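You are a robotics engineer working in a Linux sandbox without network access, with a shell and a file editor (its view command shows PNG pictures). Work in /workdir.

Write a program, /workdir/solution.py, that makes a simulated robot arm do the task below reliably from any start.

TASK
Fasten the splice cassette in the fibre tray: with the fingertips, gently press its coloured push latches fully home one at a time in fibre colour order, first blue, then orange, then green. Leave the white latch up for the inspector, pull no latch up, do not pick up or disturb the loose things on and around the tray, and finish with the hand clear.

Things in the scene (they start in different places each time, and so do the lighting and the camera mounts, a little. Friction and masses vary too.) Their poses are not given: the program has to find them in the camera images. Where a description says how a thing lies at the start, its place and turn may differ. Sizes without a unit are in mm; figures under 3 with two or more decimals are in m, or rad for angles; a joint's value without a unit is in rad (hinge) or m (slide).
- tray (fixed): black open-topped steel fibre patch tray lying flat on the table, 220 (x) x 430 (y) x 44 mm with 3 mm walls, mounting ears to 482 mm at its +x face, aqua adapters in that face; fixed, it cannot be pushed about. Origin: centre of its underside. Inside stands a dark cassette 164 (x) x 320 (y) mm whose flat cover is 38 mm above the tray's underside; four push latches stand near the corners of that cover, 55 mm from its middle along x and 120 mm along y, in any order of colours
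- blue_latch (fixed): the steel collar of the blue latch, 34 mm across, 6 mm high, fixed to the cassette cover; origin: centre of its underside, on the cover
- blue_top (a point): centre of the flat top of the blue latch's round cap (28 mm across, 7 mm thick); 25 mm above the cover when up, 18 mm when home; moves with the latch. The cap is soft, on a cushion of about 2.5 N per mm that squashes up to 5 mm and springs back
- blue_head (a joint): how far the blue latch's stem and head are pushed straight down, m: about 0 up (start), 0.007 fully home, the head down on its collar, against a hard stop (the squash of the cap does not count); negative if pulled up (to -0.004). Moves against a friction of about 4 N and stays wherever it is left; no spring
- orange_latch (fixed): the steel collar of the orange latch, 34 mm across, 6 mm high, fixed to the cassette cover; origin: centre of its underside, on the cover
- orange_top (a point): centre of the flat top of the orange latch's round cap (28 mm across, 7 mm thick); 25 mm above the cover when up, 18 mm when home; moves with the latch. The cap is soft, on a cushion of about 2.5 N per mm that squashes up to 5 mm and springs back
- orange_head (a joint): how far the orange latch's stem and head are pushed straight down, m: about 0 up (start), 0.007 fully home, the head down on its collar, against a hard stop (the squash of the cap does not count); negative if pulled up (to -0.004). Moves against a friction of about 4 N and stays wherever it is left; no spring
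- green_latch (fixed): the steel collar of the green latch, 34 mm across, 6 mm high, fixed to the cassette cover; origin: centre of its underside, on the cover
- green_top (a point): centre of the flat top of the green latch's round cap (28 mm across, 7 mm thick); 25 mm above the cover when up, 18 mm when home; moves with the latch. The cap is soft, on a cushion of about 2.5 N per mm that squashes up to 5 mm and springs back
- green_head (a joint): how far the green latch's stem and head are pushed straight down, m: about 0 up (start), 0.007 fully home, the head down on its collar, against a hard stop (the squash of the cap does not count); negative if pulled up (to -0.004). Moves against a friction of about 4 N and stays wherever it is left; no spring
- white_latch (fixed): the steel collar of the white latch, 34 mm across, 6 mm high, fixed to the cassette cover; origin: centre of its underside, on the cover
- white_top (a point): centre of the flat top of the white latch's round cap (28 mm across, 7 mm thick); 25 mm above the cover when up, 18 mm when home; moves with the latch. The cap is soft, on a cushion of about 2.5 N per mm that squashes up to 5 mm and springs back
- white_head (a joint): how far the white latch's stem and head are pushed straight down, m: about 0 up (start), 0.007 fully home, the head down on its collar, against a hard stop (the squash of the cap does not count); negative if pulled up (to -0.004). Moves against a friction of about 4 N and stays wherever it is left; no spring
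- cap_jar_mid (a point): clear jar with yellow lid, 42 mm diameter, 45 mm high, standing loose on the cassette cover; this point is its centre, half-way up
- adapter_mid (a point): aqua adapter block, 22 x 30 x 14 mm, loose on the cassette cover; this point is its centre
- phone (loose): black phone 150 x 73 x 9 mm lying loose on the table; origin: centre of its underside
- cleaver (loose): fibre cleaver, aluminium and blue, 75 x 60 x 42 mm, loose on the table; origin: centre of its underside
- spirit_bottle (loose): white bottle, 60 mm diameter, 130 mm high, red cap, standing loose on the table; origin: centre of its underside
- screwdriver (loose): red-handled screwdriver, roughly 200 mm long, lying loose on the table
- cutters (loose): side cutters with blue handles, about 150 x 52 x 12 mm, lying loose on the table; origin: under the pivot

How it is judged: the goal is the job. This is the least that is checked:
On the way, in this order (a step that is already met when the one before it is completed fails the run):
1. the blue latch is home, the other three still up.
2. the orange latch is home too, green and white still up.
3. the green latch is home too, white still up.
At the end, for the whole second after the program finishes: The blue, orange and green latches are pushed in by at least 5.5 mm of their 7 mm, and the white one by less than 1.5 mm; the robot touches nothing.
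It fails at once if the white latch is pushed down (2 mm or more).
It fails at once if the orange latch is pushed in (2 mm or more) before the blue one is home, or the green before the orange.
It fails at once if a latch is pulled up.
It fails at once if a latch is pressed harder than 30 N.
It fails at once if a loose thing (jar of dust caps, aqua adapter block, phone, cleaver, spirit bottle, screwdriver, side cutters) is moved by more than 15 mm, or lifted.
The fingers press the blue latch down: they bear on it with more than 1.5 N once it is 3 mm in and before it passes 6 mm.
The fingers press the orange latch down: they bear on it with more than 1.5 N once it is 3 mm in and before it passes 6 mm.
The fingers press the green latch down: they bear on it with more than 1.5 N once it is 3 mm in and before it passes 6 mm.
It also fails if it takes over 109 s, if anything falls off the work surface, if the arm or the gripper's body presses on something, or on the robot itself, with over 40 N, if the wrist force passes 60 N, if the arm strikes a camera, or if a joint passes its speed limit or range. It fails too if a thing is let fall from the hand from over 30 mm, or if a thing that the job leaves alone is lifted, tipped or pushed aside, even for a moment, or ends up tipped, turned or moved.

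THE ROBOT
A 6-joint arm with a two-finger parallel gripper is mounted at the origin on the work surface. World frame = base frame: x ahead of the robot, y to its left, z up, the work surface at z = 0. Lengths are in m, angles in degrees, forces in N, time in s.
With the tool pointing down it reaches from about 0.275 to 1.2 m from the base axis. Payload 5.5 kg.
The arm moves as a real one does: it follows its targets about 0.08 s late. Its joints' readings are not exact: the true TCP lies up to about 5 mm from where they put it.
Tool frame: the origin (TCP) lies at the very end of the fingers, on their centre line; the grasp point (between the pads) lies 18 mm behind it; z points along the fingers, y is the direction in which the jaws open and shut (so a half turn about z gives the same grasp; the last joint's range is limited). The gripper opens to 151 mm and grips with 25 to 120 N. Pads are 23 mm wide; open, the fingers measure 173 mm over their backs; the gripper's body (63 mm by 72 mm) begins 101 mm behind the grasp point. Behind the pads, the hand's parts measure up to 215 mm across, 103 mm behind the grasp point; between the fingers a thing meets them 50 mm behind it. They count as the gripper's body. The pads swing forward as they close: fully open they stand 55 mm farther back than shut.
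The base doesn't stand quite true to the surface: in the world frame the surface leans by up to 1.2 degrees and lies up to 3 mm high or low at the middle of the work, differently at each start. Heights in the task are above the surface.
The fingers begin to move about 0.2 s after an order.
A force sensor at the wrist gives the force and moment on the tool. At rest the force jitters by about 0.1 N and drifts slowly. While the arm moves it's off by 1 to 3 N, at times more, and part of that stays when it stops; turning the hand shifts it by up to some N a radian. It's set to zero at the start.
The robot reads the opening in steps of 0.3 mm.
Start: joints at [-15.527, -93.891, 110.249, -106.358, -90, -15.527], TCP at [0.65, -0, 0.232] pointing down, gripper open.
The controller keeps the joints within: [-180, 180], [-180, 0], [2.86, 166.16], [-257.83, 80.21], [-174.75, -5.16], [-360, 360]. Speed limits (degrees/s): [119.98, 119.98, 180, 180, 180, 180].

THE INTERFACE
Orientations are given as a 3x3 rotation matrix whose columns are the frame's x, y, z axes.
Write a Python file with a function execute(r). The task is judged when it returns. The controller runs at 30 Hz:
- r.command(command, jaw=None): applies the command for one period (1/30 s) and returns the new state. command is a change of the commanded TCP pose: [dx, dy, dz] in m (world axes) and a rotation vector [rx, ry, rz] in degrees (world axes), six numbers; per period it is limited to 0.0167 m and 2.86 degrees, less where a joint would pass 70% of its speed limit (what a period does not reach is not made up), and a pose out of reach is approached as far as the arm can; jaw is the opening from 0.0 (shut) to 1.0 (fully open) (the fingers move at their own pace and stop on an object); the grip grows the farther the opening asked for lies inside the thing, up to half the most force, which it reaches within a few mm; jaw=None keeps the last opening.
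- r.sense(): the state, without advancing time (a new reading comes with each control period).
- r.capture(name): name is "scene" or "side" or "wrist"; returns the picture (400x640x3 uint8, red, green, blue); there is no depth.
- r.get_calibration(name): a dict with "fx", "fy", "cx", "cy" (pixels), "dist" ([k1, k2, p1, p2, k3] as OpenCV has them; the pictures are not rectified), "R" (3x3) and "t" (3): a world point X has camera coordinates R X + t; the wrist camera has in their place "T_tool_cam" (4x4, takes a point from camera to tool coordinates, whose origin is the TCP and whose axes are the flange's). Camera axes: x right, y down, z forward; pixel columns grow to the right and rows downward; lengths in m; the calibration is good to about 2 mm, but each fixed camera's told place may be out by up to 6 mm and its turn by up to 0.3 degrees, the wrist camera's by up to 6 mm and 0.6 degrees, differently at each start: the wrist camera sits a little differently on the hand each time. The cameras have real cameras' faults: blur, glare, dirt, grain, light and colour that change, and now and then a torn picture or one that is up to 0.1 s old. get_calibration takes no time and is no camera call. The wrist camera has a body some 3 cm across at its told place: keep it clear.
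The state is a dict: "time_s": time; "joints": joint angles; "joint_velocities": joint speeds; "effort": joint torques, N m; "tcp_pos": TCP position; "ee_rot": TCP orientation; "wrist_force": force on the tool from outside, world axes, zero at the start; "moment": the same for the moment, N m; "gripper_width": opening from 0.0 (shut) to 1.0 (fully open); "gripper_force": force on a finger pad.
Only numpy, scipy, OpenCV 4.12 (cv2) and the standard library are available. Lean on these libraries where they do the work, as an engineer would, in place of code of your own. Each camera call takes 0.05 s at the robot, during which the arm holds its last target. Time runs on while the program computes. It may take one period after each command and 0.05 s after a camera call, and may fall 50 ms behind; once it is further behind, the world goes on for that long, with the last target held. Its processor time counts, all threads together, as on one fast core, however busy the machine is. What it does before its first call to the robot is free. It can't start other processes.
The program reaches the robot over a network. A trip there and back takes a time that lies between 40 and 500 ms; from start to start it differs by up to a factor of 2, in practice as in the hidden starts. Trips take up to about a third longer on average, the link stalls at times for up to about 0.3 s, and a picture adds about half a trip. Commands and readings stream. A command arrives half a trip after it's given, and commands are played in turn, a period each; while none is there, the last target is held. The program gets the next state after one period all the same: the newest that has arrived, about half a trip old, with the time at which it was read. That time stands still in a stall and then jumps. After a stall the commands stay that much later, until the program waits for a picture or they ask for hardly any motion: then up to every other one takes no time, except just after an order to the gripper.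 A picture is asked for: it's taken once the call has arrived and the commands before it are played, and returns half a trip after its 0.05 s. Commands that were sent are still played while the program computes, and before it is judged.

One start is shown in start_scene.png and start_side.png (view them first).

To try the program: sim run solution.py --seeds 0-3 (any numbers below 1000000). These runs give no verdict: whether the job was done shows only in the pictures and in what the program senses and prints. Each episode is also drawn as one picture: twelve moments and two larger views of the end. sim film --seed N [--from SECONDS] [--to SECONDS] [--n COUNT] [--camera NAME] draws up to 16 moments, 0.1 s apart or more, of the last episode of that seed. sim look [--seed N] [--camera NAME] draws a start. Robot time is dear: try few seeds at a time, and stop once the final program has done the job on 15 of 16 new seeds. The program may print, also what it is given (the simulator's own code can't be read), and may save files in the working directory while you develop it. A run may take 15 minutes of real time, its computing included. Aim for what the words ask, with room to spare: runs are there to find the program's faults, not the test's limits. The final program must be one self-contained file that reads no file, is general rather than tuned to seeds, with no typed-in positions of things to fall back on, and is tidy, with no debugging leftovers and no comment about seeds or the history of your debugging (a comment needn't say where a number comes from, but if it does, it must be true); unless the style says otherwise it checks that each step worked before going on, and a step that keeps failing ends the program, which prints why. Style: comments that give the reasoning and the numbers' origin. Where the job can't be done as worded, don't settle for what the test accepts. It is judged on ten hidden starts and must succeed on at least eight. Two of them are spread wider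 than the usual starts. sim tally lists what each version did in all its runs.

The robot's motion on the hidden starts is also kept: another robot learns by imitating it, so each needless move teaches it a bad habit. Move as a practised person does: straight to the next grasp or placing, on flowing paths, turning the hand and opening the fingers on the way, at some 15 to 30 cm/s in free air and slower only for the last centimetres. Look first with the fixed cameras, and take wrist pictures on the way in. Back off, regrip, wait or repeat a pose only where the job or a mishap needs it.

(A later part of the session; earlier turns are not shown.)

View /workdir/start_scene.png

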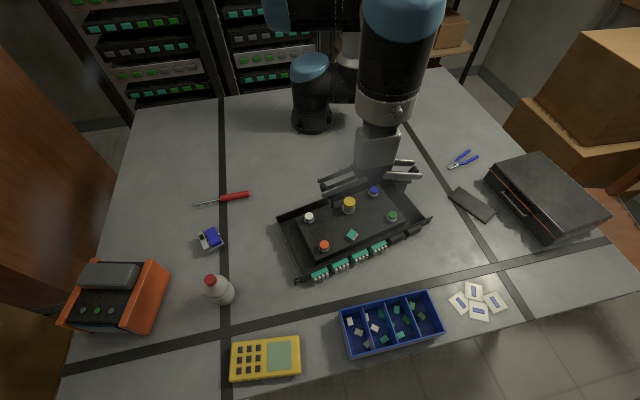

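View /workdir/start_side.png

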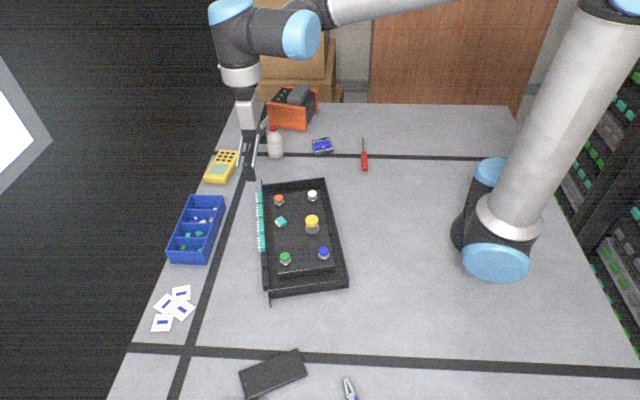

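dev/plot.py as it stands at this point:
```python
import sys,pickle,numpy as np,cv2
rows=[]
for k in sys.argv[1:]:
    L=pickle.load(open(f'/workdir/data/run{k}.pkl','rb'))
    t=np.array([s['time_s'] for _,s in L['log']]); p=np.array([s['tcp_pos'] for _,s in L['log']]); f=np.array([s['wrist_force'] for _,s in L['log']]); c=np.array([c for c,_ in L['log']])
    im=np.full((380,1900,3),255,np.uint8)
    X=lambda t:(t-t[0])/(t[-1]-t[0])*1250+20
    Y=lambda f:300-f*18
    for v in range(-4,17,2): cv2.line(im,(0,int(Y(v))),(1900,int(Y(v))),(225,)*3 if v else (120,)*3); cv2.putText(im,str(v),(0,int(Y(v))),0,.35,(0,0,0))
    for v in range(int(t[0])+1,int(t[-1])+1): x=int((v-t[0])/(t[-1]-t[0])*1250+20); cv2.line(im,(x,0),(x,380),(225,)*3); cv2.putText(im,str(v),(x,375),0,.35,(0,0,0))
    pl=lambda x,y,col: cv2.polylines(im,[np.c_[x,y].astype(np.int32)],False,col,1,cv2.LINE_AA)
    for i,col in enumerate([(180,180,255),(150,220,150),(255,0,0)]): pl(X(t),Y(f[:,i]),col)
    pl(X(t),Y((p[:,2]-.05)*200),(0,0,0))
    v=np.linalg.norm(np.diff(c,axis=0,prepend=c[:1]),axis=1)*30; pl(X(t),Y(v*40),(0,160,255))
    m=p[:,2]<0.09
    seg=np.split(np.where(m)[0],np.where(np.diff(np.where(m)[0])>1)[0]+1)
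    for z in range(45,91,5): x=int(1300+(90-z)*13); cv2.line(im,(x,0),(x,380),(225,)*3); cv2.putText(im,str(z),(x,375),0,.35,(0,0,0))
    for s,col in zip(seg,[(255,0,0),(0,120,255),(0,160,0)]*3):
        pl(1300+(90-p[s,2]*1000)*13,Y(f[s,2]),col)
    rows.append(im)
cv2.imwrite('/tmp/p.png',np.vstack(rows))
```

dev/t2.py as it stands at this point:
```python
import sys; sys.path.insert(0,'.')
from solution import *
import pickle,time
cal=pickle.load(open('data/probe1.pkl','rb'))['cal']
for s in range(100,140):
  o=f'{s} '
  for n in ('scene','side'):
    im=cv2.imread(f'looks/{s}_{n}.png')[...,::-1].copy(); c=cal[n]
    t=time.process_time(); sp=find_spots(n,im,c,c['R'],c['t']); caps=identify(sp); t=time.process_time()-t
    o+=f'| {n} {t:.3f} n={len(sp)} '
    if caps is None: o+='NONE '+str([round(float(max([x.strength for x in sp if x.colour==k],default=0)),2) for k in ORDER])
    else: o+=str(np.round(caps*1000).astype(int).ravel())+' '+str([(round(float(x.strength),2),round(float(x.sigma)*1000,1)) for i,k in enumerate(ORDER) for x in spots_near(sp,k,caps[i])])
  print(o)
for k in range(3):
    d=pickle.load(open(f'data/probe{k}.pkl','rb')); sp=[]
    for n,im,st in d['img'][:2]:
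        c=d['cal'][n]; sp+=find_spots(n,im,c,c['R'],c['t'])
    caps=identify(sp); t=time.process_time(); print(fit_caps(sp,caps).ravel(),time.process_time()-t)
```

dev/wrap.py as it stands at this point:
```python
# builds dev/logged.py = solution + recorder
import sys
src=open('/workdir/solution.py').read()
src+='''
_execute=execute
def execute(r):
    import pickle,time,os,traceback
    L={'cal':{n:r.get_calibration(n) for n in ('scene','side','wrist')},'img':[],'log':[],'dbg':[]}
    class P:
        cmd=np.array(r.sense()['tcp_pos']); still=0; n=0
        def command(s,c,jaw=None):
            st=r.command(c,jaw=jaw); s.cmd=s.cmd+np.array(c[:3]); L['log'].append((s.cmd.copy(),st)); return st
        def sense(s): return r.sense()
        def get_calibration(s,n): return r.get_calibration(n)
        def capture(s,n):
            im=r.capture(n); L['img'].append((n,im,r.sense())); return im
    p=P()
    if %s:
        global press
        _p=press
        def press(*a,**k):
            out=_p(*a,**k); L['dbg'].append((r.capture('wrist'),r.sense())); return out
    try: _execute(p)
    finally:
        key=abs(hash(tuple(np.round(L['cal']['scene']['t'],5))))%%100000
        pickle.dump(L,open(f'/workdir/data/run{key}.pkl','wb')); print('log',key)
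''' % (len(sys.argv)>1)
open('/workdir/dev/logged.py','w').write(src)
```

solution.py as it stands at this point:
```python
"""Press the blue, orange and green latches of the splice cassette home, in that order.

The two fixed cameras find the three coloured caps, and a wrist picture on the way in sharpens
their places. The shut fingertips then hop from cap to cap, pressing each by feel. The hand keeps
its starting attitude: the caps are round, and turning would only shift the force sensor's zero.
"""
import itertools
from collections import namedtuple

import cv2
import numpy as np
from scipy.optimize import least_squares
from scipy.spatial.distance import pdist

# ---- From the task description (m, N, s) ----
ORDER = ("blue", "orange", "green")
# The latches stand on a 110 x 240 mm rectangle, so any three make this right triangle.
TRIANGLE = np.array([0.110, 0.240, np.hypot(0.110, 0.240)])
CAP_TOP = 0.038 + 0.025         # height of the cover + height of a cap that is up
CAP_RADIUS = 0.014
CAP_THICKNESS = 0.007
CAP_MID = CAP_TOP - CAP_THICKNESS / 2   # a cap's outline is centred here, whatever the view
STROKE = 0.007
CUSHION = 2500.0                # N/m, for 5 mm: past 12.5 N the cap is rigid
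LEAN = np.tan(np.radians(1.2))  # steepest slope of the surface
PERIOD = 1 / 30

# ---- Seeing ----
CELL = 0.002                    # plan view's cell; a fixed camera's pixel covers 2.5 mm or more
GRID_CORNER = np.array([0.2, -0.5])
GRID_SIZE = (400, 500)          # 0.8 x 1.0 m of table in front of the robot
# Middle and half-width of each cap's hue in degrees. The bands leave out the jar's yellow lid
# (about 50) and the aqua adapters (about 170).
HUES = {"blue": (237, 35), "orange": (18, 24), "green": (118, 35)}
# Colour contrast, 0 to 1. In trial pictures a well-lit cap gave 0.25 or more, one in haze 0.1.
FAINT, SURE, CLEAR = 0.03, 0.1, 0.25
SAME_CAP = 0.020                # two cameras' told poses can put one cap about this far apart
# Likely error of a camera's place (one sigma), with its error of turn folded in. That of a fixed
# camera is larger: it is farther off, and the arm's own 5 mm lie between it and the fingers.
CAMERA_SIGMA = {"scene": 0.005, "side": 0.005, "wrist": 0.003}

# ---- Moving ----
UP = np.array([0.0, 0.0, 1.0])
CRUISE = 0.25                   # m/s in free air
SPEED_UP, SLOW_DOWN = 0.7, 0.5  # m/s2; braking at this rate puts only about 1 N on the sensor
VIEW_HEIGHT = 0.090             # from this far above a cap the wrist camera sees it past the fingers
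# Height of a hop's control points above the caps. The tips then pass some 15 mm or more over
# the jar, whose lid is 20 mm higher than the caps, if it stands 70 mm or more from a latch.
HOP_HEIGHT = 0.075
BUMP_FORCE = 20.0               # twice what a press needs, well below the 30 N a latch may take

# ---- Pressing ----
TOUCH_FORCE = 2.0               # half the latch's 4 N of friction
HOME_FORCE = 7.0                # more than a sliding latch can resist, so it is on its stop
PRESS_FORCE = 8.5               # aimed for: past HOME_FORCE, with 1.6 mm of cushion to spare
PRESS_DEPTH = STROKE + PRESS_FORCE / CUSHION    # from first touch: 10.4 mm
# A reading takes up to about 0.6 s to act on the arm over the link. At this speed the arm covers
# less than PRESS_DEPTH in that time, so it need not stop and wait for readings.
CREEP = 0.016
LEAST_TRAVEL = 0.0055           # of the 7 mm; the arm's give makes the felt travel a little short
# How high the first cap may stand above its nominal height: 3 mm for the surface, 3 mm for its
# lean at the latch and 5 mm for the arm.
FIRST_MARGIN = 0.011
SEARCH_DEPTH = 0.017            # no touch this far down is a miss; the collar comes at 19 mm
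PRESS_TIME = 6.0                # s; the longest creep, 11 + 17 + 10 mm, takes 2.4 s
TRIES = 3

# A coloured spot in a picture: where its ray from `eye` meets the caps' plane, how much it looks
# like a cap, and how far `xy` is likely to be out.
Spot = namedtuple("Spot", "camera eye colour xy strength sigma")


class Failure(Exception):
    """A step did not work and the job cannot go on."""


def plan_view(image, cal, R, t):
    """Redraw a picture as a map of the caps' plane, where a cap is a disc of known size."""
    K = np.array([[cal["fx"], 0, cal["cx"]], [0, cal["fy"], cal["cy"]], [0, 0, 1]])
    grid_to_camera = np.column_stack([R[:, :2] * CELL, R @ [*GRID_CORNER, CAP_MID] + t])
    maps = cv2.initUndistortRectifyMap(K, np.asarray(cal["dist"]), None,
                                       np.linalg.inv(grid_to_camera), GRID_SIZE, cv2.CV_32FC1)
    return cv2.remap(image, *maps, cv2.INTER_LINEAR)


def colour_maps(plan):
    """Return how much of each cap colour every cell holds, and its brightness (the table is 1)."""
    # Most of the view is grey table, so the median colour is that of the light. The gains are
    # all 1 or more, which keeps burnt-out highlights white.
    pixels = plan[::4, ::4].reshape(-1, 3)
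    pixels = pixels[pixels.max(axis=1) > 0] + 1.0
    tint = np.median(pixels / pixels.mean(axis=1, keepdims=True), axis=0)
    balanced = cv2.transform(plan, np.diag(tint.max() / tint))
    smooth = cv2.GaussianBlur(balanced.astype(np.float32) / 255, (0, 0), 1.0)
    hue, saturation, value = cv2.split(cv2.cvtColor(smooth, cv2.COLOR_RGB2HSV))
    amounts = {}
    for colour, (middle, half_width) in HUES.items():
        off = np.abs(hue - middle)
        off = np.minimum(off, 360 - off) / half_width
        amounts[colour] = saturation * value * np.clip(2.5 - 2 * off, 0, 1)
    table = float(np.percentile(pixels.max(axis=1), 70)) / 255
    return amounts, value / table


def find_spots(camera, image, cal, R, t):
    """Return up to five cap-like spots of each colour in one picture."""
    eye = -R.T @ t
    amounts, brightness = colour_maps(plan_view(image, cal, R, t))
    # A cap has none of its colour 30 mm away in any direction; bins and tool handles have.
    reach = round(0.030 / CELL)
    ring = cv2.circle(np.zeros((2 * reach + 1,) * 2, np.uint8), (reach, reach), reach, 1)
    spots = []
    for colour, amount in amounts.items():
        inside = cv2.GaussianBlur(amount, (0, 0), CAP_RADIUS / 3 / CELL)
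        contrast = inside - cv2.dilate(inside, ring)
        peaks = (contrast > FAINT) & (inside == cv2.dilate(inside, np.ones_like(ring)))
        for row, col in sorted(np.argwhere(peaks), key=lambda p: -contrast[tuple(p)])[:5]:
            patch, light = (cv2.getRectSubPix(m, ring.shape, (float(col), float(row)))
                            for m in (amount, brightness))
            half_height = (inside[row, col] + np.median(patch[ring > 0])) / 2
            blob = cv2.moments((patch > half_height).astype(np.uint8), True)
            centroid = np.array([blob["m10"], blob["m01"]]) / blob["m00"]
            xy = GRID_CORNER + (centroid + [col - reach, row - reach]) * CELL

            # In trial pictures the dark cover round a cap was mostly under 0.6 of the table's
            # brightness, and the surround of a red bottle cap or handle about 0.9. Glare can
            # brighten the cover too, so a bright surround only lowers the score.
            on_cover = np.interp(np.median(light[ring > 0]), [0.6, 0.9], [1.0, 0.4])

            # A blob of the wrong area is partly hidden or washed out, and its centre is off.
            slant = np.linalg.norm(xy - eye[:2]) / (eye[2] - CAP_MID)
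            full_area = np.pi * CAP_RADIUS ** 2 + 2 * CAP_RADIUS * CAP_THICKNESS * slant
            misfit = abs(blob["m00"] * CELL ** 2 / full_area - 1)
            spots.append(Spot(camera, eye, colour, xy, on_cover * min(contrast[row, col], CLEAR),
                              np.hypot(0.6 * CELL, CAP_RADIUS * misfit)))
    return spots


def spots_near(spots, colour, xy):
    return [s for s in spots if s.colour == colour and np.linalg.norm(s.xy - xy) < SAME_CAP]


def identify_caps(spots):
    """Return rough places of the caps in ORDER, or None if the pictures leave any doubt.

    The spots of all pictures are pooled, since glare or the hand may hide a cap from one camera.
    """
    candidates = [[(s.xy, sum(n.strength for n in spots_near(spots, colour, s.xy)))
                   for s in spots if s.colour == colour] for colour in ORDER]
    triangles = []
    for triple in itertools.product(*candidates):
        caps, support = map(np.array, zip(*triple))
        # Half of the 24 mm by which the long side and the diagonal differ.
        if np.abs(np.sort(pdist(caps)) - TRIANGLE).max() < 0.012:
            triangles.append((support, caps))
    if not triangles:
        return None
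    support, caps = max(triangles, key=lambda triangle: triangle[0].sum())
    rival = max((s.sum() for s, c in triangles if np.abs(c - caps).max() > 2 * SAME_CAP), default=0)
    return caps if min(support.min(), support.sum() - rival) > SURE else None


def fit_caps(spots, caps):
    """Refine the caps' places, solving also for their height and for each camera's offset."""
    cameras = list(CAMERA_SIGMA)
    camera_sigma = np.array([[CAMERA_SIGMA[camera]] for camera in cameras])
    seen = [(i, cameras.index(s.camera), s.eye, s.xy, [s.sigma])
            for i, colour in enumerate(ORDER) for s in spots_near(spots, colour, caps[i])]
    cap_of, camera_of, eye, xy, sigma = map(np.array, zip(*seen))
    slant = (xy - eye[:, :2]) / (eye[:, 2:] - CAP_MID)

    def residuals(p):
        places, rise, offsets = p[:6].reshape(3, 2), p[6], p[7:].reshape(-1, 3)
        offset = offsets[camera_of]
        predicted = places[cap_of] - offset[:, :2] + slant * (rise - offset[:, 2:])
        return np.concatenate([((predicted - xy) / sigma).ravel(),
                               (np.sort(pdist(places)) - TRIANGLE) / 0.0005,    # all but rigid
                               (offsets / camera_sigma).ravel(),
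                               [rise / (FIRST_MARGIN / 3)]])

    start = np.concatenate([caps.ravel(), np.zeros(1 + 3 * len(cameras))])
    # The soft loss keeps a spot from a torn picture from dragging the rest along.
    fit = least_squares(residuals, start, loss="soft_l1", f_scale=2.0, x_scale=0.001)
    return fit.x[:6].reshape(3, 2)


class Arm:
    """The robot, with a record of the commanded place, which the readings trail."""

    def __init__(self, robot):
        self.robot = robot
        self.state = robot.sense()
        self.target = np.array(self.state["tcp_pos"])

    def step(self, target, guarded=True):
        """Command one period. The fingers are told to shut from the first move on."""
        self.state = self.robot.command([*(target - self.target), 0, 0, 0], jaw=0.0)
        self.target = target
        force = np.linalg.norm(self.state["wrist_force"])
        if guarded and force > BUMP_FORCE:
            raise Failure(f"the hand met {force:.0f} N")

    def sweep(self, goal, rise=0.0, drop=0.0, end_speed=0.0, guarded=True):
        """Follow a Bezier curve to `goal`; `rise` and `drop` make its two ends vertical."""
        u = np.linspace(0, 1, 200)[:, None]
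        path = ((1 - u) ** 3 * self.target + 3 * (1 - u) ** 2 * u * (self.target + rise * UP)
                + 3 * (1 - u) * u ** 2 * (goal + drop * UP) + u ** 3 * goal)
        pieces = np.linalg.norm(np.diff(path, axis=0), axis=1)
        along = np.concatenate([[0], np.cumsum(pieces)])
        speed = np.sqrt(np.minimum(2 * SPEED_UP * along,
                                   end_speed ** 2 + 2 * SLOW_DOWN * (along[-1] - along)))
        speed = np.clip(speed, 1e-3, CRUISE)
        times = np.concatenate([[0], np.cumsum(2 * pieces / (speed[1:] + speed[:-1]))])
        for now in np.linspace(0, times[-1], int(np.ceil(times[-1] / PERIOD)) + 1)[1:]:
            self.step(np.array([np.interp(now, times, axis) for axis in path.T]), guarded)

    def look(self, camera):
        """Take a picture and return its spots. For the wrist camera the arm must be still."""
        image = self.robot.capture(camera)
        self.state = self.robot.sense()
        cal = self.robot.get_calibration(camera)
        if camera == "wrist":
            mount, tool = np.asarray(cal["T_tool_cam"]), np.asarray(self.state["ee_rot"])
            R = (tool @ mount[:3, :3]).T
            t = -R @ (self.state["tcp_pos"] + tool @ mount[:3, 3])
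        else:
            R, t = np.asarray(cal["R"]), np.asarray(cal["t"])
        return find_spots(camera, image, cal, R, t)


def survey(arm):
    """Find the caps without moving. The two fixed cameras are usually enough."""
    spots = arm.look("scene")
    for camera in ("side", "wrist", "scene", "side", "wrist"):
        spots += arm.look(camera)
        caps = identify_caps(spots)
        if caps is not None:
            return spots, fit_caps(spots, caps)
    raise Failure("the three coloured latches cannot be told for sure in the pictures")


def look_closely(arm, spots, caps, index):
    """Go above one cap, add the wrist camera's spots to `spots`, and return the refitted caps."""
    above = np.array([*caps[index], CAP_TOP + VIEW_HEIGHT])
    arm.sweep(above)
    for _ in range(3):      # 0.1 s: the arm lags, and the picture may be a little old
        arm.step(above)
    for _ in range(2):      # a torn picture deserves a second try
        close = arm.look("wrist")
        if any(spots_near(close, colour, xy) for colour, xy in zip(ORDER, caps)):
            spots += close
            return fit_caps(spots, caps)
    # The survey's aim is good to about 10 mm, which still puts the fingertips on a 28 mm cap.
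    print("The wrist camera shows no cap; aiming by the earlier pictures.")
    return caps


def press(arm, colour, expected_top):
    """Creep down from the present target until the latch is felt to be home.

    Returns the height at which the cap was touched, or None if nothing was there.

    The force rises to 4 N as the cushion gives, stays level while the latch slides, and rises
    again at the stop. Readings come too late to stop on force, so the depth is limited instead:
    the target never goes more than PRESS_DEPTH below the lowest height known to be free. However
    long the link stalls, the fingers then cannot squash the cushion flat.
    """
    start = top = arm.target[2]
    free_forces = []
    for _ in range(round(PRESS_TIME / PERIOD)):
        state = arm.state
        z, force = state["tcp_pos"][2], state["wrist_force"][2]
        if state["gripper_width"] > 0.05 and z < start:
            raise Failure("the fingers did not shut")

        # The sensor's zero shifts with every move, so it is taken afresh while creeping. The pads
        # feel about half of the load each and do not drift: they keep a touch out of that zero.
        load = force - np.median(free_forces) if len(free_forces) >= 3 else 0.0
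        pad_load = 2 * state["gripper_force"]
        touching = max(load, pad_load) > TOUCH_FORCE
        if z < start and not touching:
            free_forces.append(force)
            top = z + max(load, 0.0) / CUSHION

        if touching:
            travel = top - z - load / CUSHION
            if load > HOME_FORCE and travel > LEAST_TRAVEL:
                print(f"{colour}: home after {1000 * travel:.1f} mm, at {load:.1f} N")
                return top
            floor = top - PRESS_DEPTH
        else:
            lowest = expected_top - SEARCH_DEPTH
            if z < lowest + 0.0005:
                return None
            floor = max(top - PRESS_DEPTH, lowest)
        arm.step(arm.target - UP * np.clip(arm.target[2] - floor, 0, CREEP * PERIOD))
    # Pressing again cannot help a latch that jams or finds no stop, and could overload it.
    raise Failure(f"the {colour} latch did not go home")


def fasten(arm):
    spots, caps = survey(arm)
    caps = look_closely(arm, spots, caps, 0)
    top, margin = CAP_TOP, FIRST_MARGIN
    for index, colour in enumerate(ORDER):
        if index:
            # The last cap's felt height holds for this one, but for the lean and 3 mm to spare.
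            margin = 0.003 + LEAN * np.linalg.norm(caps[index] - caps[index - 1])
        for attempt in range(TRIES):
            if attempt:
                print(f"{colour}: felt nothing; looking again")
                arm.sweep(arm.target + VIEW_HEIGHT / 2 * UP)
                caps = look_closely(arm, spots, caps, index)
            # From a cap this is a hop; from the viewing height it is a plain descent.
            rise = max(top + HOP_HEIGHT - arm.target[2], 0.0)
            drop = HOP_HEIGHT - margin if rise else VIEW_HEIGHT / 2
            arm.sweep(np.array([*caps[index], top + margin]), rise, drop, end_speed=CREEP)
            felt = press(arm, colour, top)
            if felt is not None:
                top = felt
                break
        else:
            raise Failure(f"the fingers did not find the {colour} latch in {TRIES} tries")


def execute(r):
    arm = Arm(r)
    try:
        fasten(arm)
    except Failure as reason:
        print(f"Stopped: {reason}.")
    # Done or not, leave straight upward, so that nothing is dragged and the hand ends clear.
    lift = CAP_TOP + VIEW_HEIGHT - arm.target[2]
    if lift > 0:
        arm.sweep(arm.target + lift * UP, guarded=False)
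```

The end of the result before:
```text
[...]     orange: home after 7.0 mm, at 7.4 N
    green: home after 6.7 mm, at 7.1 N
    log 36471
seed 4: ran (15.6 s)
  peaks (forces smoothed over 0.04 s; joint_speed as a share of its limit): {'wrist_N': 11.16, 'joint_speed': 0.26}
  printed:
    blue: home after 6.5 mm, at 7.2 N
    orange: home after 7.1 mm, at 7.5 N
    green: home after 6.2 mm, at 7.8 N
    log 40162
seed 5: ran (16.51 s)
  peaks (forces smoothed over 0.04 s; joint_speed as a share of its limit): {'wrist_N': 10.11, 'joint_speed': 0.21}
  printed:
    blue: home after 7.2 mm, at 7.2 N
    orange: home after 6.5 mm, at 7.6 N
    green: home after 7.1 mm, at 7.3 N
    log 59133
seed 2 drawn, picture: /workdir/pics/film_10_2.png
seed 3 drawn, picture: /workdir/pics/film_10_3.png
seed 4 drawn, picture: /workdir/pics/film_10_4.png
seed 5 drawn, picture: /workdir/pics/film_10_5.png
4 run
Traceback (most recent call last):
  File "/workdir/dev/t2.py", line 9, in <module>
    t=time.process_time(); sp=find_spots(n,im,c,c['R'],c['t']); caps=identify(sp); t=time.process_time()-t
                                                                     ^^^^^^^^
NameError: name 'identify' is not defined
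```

```bash
cd /workdir; python dev/plot.py 67825 36471 40162 59133; cat > dev/dbg.py <<'E'
import sys; sys.path.insert(0,'/workdir')
from solution import *
import pickle
rows=[]
for k in sys.argv[1:]:
    L=pickle.load(open(f'/workdir/data/run{k}.pkl','rb'))
    w=[im for n,im,s in L['img'] if n=='wrist'][-1]
    rows.append(np.hstack([cv2.resize(w,(480,300))]+[cv2.resize(im[165:265,290:400],None,fx=3,fy=3,interpolation=cv2.INTER_CUBIC) for im,s in L['dbg']]))
cv2.imwrite('/tmp/m.png',np.vstack(rows)[...,::-1])
E
python dev/dbg.py 67825 36471 40162 59133
```

View /tmp/p.png

View /tmp/m.png

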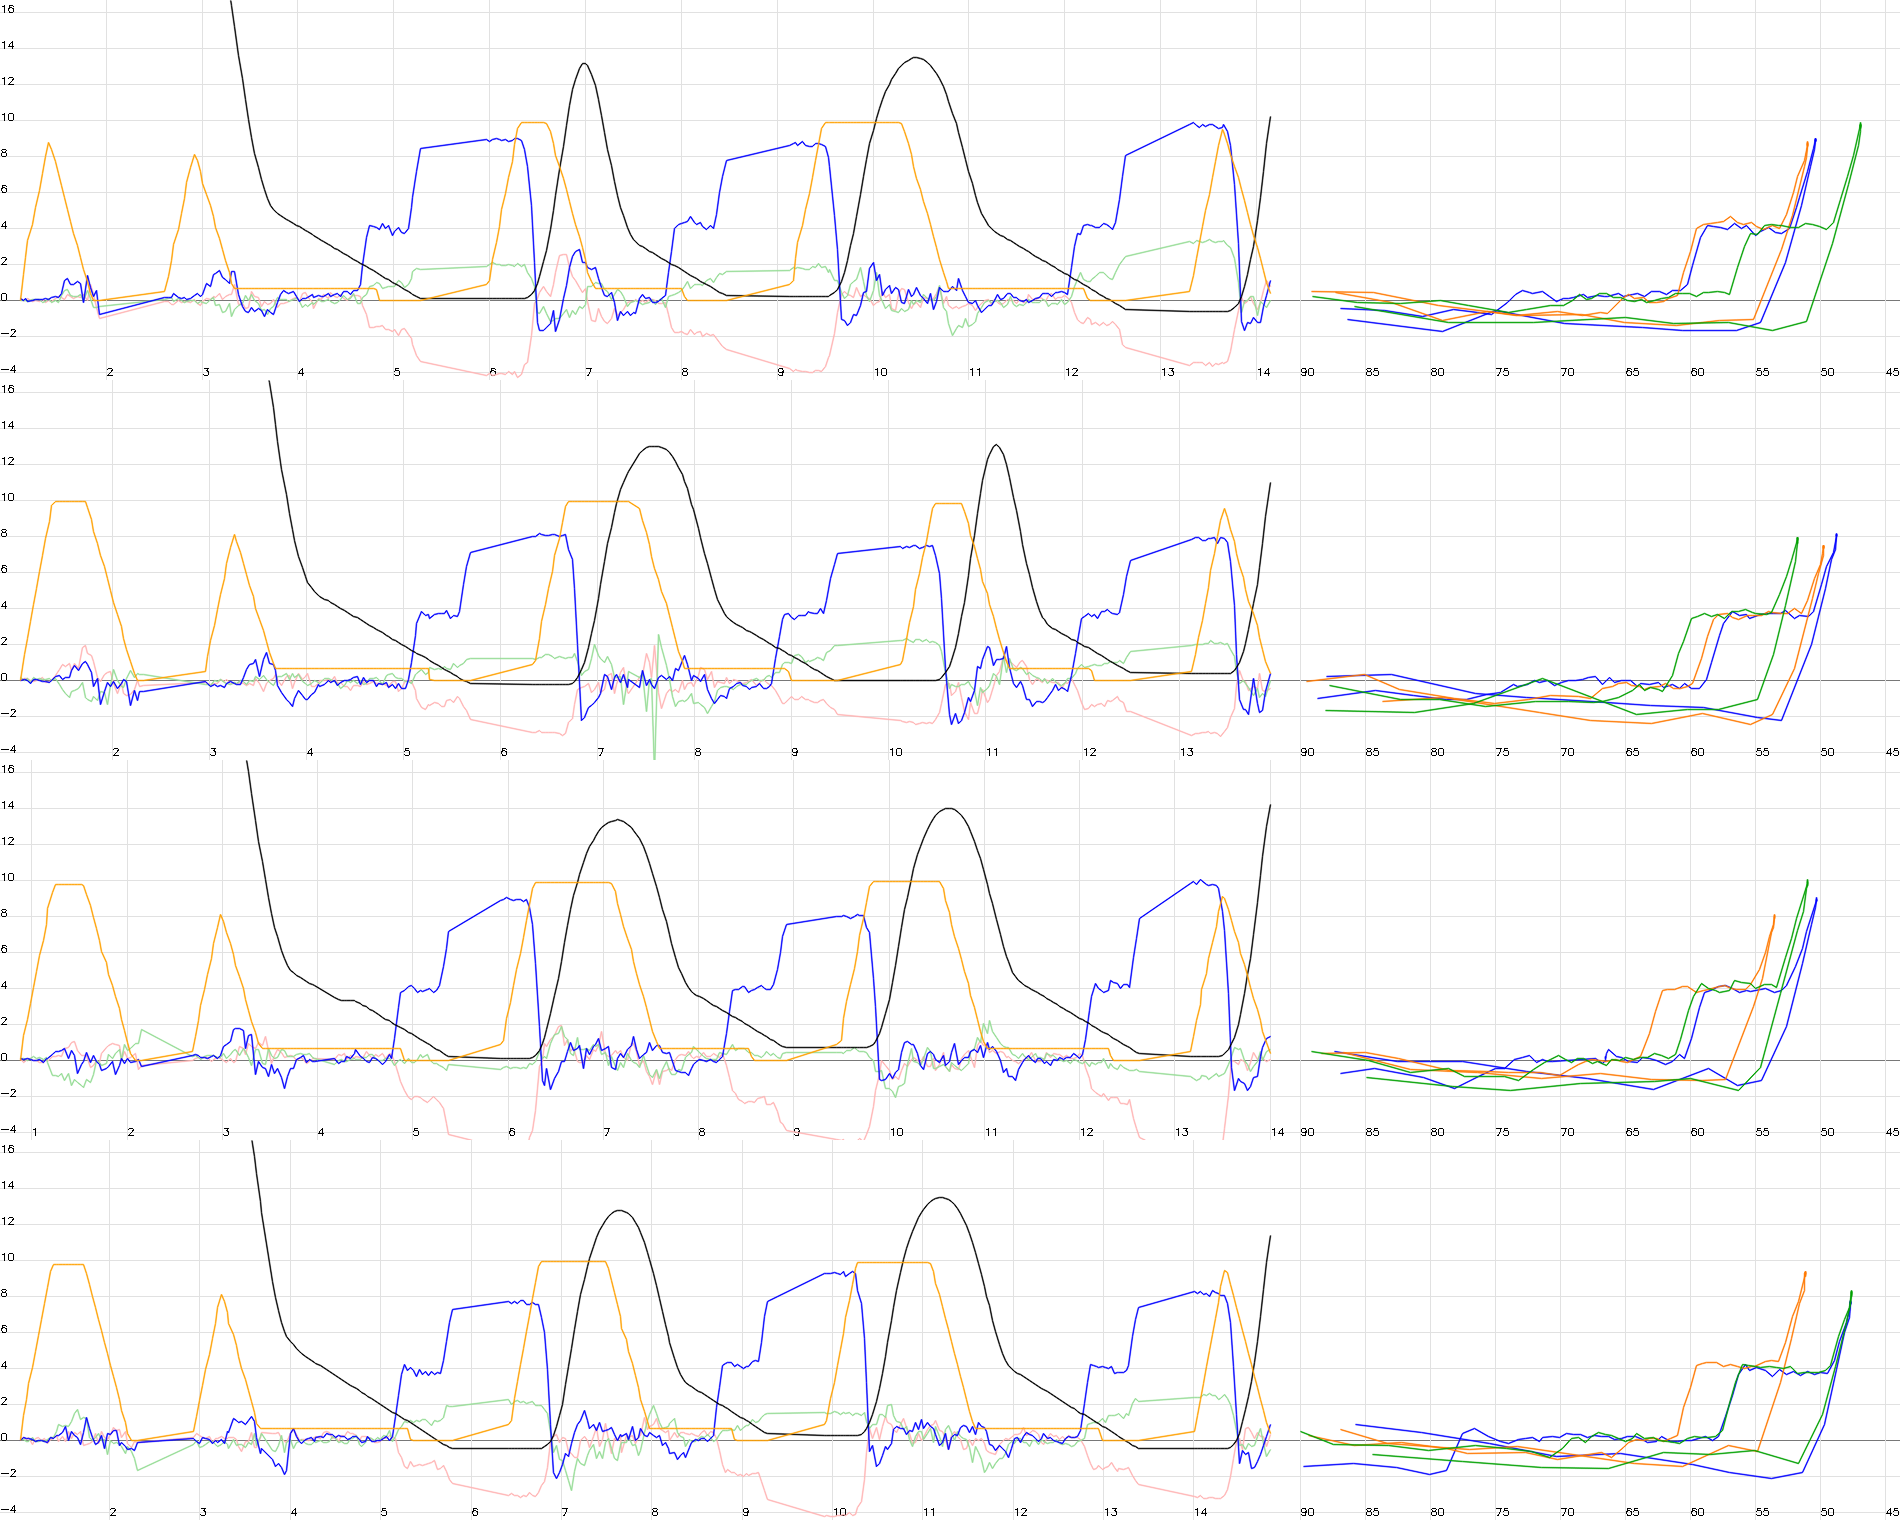

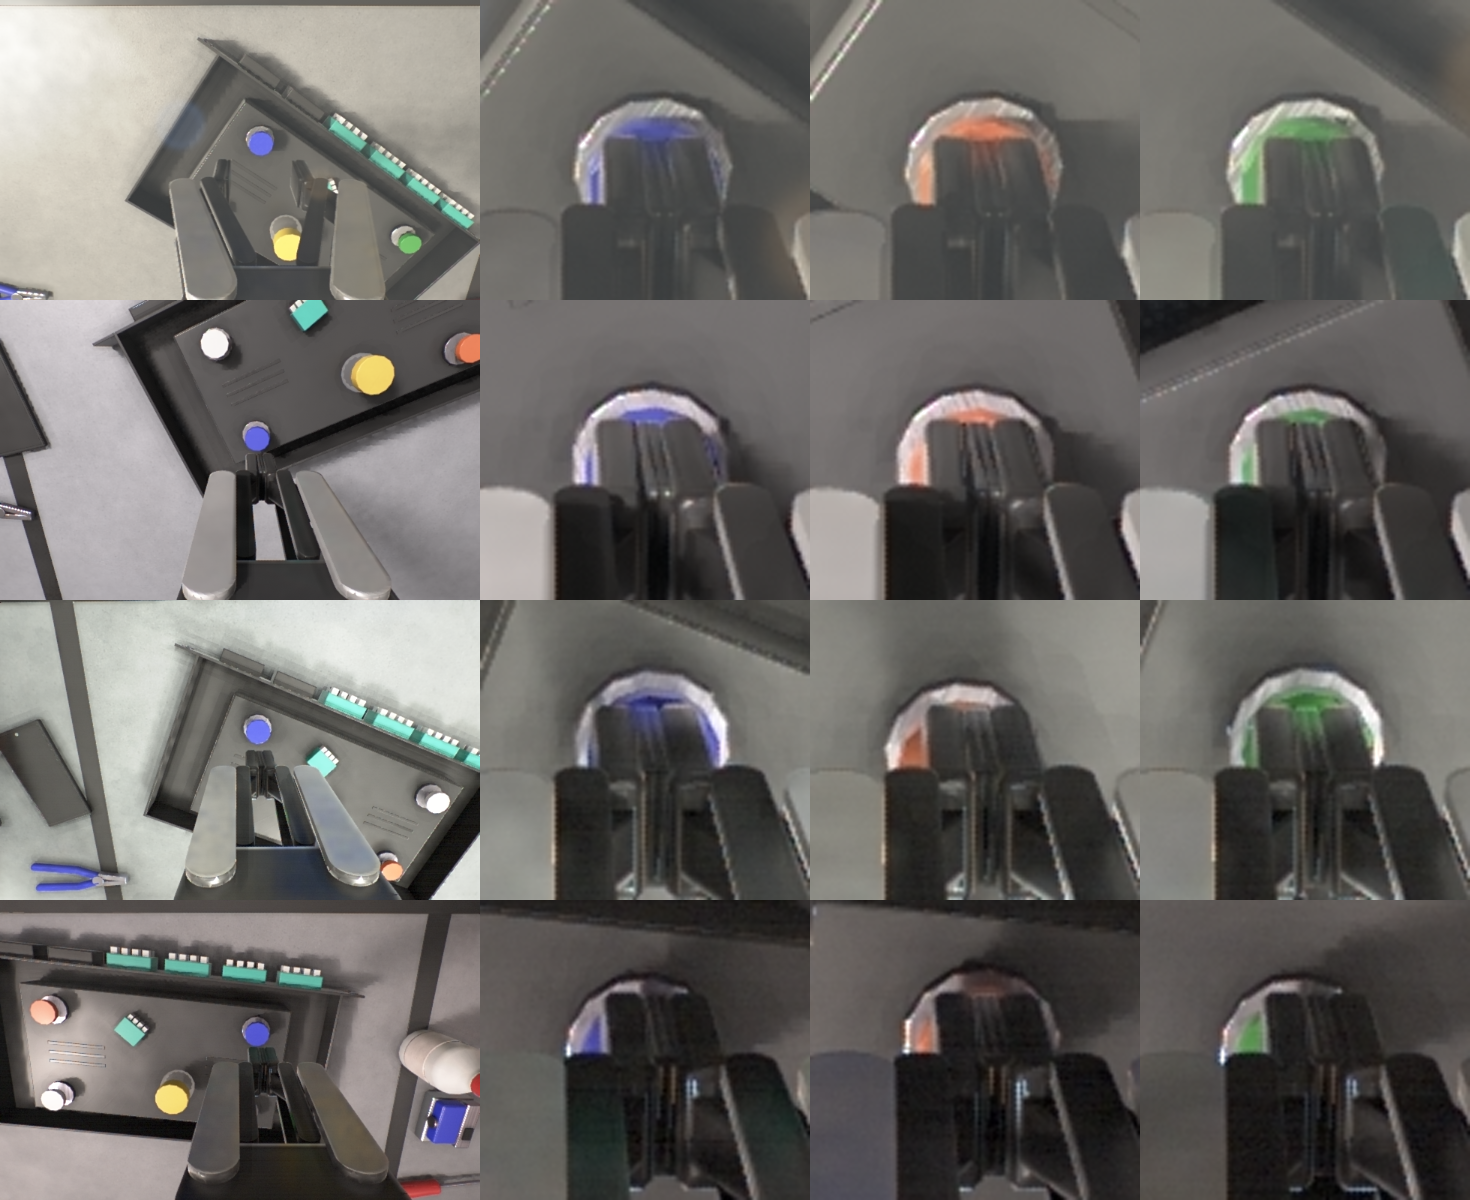

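```bash
cd /workdir; python - <<'E'
s=open('solution.py').read()
a=s.index('def survey(arm):'); b=s.index('def execute(r):')
s=s[:a]+'''def survey(arm):
    """Find the caps without moving. The two fixed cameras are usually enough."""
    spots = arm.look("scene")
    for camera in ("side", "wrist", "scene", "side", "wrist"):
        spots += arm.look(camera)
        caps = identify_caps(spots)
        if caps is not None:
            return spots, fit_caps(spots, caps)
    raise Failure("the three coloured latches cannot be told for sure in the pictures")


def locate(arm, index):
    """Find the caps, go above cap `index`, and return their places as corrected from there."""
    spots, caps = survey(arm)
    above = np.array([*caps[index], CAP_TOP + VIEW_HEIGHT])
    arm.sweep(above)
    for _ in range(3):      # 0.1 s: the arm lags, and the picture may be a little old
        arm.step(above)
    for _ in range(2):      # a torn picture deserves a second try
        close = arm.look("wrist")
        spots += close
        caps = identify_caps(spots)
        if caps is not None and spots_near(close, ORDER[index], caps[index]):
            return fit_caps(spots, caps)
    if caps is None:
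        raise Failure("the wrist camera and the fixed cameras disagree about the latches")
    # Glare can hide the cap. An aim 10 mm out still puts the fingertips on its 28 mm top.
    print(f"{ORDER[index]}: not seen from close by; aiming by the other sightings")
    return fit_caps(spots, caps)


def press(arm, colour, expected_top):
    """Creep down from the present target until the latch is felt to be home.

    Returns the height that the cap had when up, or None if nothing was there.

    The force rises to 4 N as the cushion gives, stays level while the latch slides, and rises
    again at the stop. Readings come too late to stop on force, so the depth is limited instead:
    the target goes no lower than the readings so far show to be safe. However long the link
    stalls, the fingers then do not squash the cushion flat.
    """
    start = top = arm.target[2]     # top: the cap is known to have stood no higher than this
    lowest = expected_top - SEARCH_DEPTH
    free_forces = []
    for _ in range(round(PRESS_TIME / PERIOD)):
        state = arm.state
        z, force = state["tcp_pos"][2], state["wrist_force"][2]
        creeping = z < start        # the first readings still date from the approach
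        if creeping and state["gripper_width"] > 0.05:
            raise Failure("the fingers did not shut")

        # The sensor's zero shifts with every move, so it is taken afresh while creeping. The pad
        # force read half the load in trials and nothing in free air: it is a second witness.
        load = force - np.median(free_forces) if free_forces else 0.0
        if max(load, 2 * state["gripper_force"]) > TOUCH_FORCE:
            unsquashed = z + load / CUSHION
            travel = top - unsquashed
            if load > HOME_FORCE and travel > LEAST_TRAVEL:
                print(f"{colour}: home after {1000 * travel:.1f} mm, at {load:.1f} N")
                return unsquashed + STROKE
            # The second limit lets the press go on if the first touch fell into a gap in the
            # readings, which leaves `top` too high.
            floor = min(top - PRESS_DEPTH, unsquashed - PRESS_FORCE / CUSHION)
        else:
            if z < lowest + 0.0005:
                return None
            if creeping:
                free_forces.append(force)
                top = z + max(load, 0.0) / CUSHION
            floor = max(top - PRESS_DEPTH, lowest)
        arm.step(arm.target - UP * np.clip(arm.target[2] - floor, 0, CREEP * PERIOD))
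    # Pressing again cannot help a latch that jams or finds no stop, and could overload it.
    raise Failure(f"the {colour} latch did not go home")


def lift_clear(arm):
    """Rise straight up to the viewing height, so that nothing is dragged."""
    lift = CAP_TOP + VIEW_HEIGHT - arm.target[2]
    if lift > 0:
        arm.sweep(arm.target + lift * UP, guarded=False)


def fasten(arm):
    """Press the latches in order; each is felt to be home before the hand leaves it."""
    caps = locate(arm, 0)
    top, margin = CAP_TOP, FIRST_MARGIN
    for index, colour in enumerate(ORDER):
        if index:
            # The last cap's felt height holds for this one, but for the lean and 3 mm to spare.
            margin = 0.003 + LEAN * np.linalg.norm(caps[index] - caps[index - 1])
        for attempt in range(TRIES):
            if attempt:
                print(f"{colour}: felt nothing; looking again")
                lift_clear(arm)
                caps = locate(arm, index)
            # From a cap this is a hop; from the viewing height it is a plain descent.
            rise = max(top + HOP_HEIGHT - arm.target[2], 0.0)
            drop = HOP_HEIGHT - margin
            arm.sweep(np.array([*caps[index], top + margin]), rise, drop, end_speed=CREEP)
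            felt = press(arm, colour, top)
            if felt is not None:
                top = felt
                break
        else:
            raise Failure(f"the fingers did not find the {colour} latch in {TRIES} tries")


def execute(r):
    arm = Arm(r)
    try:
        fasten(arm)
    except Failure as reason:
        print(f"Stopped: {reason}.")
    lift_clear(arm)
'''
s=s.replace("            drop = HOP_HEIGHT - margin\n","            drop = HOP_HEIGHT - margin if rise else VIEW_HEIGHT / 2\n")
s=s.replace("the longest creep, 11 + 17 + 10 mm, takes 2.4 s","the longest creep, 11 + 17 + 10 mm, takes 2.4 s at CREEP")
open('solution.py','w').write(s)
E
cat > dev/mock.py <<'E'
import sys; sys.path.insert(0,'/workdir')
import solution as S, numpy as np, io, contextlib, collections
class Mock:
    def __init__(s,rng,miss=False):
        s.rng=rng; s.half=rng.integers(1,10); s.q=collections.deque(); s.n=0
        s.cmd=np.array([.65,0,.232]); s.p=s.cmd.copy(); s.hist=[]; s.stall=0
        s.caps=np.array([[.5,.1],[.61,-.14],[.61,.1]]); g=rng.uniform(-1,1,2); g*=.021/max(1,np.linalg.norm(g))
        s.tops=.063+rng.uniform(-.008,.008)+(s.caps-s.caps.mean(0))@g+rng.uniform(-.001,.001,3)
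        s.head=np.zeros(3); s.mu=rng.uniform(3,5.5); s.k=2500*rng.uniform(.9,1.1); s.peak=0; s.off=rng.uniform(-3,3); s.delay=0
        s.phys(); s.last=s.hist[-1]; s.jar=1
    def phys(s):
        s.p=s.p+(s.cmd-s.p)*.35; f=0; z=s.p[2]
        for i in range(3):
            if np.linalg.norm(s.p[:2]-s.caps[i])<.022:
                k=1/(1/s.k+1/35000); d=s.tops[i]-z
                s.head[i]=np.clip(d-s.mu/k,s.head[i],.007); d-=s.head[i]
                f=max(0,k*d, k*.00536+35000*(d-.00536)); z+=f/35000
        s.peak=max(s.peak,f)
        s.hist.append(dict(tcp_pos=np.array([*s.p[:2],z]),wrist_force=np.array([0,0,f+s.off+s.rng.normal()*.3]),gripper_force=f/2,gripper_width=0))
    def sense(s): return s.last
    def command(s,c,jaw=None):
        s.n+=1
        if s.stall==0 and s.rng.random()<.02: s.stall=s.rng.integers(2,10)
        s.q.append((s.n+s.half+s.stall,np.array(c[:3])))
        for _ in range(2):
            if s.q and s.q[0][0]<=s.n:
                d=s.q.popleft()[1]; s.cmd=s.cmd+d
                if np.abs(d).max()>1e-4: break
        s.phys()
        if s.stall: s.stall-=1
        else: s.last=s.hist[max(0,len(s.hist)-1-s.half)]
        return s.last
res=[];msgs=collections.Counter()
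for seed in range(600):
    m=Mock(np.random.default_rng(seed)); calls=[0]
    def locate(arm,i):
        c=m.caps+(0.03 if seed%20==0 and calls[0]==0 else 0); calls[0]+=1
        arm.sweep(np.array([*c[i],.153])); [arm.step(arm.target) for _ in range(20)]; return c
    S.locate=locate; o=io.StringIO()
    with contextlib.redirect_stdout(o): S.execute(m)
    for l in o.getvalue().splitlines():
        if 'home after' not in l: msgs[l]+=1
    res.append((m.head.min()*1e3,m.peak,m.n/30))
res=np.array(res); print(np.percentile(res,[0,1,50,99,100],axis=0).round(2),msgs)
E
python dev/mock.py; sed -i 's/identify(/identify_caps(/g' dev/t2.py; python dev/t2.py | grep -c NONE;  python dev/t2.py | grep NONE
```

```text
[[ 7.    7.68 10.5 ]
 [ 7.    7.73 10.83]
 [ 7.    8.35 12.5 ]
 [ 7.    9.31 18.8 ]
 [ 7.   10.38 20.03]] Counter({'blue: felt nothing; looking again': 30})
18
100 | scene 0.024 n=11 [ 519   37  582 -218  479 -198] [(0.14, 2.7), (0.25, 3.3), (0.2, 3.2)]| side 0.018 n=9 NONE [0.23, 0.25, 0.25]
102 | scene 0.019 n=11 [ 568 -196  543   67  467 -159] [(0.25, 2.4), (0.25, 2.1), (0.25, 2.3)]| side 0.020 n=9 NONE [0.06, 0.05, 0.13]
104 | scene 0.021 n=9 [ 457 -135  569 -148  594   99] [(0.25, 2.2), (0.25, 2.0), (0.22, 1.6)]| side 0.021 n=10 NONE [0.05, 0.09, 0.23]
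107 | scene 0.021 n=12 NONE [0.25, 0.1, 0.1]| side 0.020 n=8 [ 516  106  476 -128  585 -146] [(0.25, 2.0), (0.25, 1.4), (0.23, 2.2)]
109 | scene 0.021 n=10 [ 461   83  484 -182  560   47] [(0.25, 6.4), (0.24, 1.5), (0.25, 2.7)]| side 0.021 n=8 NONE [0.25, 0.25, 0.25]
110 | scene 0.020 n=10 NONE [0.25, 0.09, 0.25]| side 0.019 n=9 NONE [0.09, 0.22, 0.04]
116 | scene 0.021 n=12 NONE [0.25, 0.25, 0.1]| side 0.020 n=9 [ 481   70  555 -151  584  104] [(0.25, 2.2), (0.25, 1.3), (0.25, 2.9)]
117 | scene 0.019 n=10 [ 681 -142  598  114  709  104] [(0.25, 1.2), (0.25, 1.5), (0.25, 1.5)]| side 0.021 n=11 NONE [0.25, 0.18, 0.05]
118 | scene 0.023 n=13 NONE [0.24, 0.08, 0.25]| side 0.023 n=10 [ 613 -130  543  126  503 -112] [(0.25, 1.4), (0.25, 1.4), (0.25, 1.9)]
120 | scene 0.022 n=12 NONE [0.25, 0.25, 0.25]| side 0.022 n=10 [ 677 -142  585  100  569 -138] [(0.25, 2.2), (0.25, 2.4), (0.25, 2.8)]
121 | scene 0.021 n=9 [ 587  127  477  128  583 -116] [(0.25, 1.4), (0.25, 1.3), (0.25, 1.8)]| side 0.022 n=11 NONE [0.25, 0.25, 0.25]
126 | scene 0.023 n=12 NONE [0.25, 0.25, 0.25]| side 0.023 n=10 [537   6 554 267 639  44] [(0.25, 2.3), (0.23, 2.4), (0.22, 2.7)]
128 | scene 0.023 n=12 NONE [0.12, 0.15, 0.09]| side 0.023 n=8 [ 550   99  689 -133  660  112] [(0.25, 2.3), (0.25, 1.5), (0.25, 2.7)]
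129 | scene 0.022 n=11 NONE [0.09, 0.25, 0.25]| side 0.023 n=9 [ 422   56  489 -201  529   36] [(0.25, 2.6), (0.25, 1.8), (0.23, 2.7)]
130 | scene 0.022 n=8 [ 615 -150  670   92  563  115] [(0.25, 1.9), (0.18, 2.2), (0.23, 2.8)]| side 0.023 n=8 NONE [0.25, 0.25, 0.25]
132 | scene 0.022 n=8 [ 456 -164  568 -173  471   83] [(0.25, 1.9), (0.25, 1.7), (0.25, 2.0)]| side 0.022 n=10 NONE [0.25, 0.25, 0.25]
134 | scene 0.022 n=11 [ 613 -131  506 -136  499  103] [(0.25, 1.9), (0.25, 2.1), (0.25, 2.2)]| side 0.023 n=7 NONE [0.22, 0.12, 0.04]
139 | scene 0.023 n=12 [ 524   57  516 -208  417 -159] [(0.25, 1.7), (0.25, 1.8), (0.25, 2.0)]| side 0.022 n=9 NONE [0.25, 0.25, 0.25]
```

```bash
cd /workdir; python dev/wrap.py dbg; for s in 102 110 126 128; do sim run dev/logged.py --seeds $s | grep -v drawn; done
python - <<'E'
import sys; sys.path.insert(0,'.')
import solution as S, numpy as np, cv2, pickle
# hop clearance over a jar (lid 20 mm above the caps, radius 21) standing d from either latch, on the line of travel
class R:
    def __init__(s): s.p=[np.array([0,0,.063-.0104])]
    def sense(s): return dict(tcp_pos=s.p[-1],wrist_force=np.zeros(3))
    def command(s,c,jaw=None): s.p.append(s.p[-1]+c[:3]); return s.sense()
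for L in (.24,.264):
    r=R(); a=S.Arm(r); m=.003+S.LEAN*L
    a.sweep(np.array([L,0,.063+m]),.063+S.HOP_HEIGHT-a.target[2],S.HOP_HEIGHT-m,end_speed=S.CREEP); p=np.array(r.p)
    for d in (.07,.06,.05):
        g=d-.021-.015; print(L,d,[round(float(np.interp(x,p[:,0],p[:,2])-.083)*1e3) for x in (g,L-g)])
d=pickle.load(open('data/probe0.pkl','rb')); h=cv2.cvtColor(d['img'][2][1].astype('f4')/255,cv2.COLOR_RGB2HSV); print('yellow',h[292,403],'aqua',h[237,441])
E
```

```text
seed 102: ran (16.04 s)
  peaks (forces smoothed over 0.04 s; joint_speed as a share of its limit): {'wrist_N': 10.13, 'joint_speed': 0.25}
  printed:
    blue: home after 6.4 mm, at 7.1 N
    orange: home after 7.0 mm, at 7.4 N
    green: home after 6.7 mm, at 7.7 N
    log 7911
1 run
seed 110: ran (15.99 s)
  peaks (forces smoothed over 0.04 s; joint_speed as a share of its limit): {'wrist_N': 9.78, 'joint_speed': 0.22}
  printed:
    blue: home after 6.8 mm, at 7.4 N
    orange: home after 6.6 mm, at 7.5 N
    green: home after 6.5 mm, at 7.2 N
    log 96242
1 run
seed 126: ran (17.07 s)
  peaks (forces smoothed over 0.04 s; joint_speed as a share of its limit): {'wrist_N': 10.26, 'joint_speed': 0.23}
  printed:
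    blue: home after 7.1 mm, at 7.3 N
    orange: home after 6.5 mm, at 7.5 N
    green: home after 7.2 mm, at 7.2 N
    log 65928
1 run
seed 128: ran (16.69 s)
  peaks (forces smoothed over 0.04 s; joint_speed as a share of its limit): {'wrist_N': 10.51, 'joint_speed': 0.18}
  printed:
    blue: home after 6.5 mm, at 7.3 N
    orange: home after 6.5 mm, at 7.2 N
    green: home after 6.8 mm, at 7.2 N
    log 91006
1 run
0.24 0.07 [16, 24]
0.24 0.06 [10, 19]
0.24 0.05 [2, 13]
0.264 0.07 [14, 23]
0.264 0.06 [8, 19]
0.264 0.05 [0, 12]
yellow [52.682915    0.49003977  0.9843137 ] aqua [161.53845      0.40807167   0.8745098 ]
```

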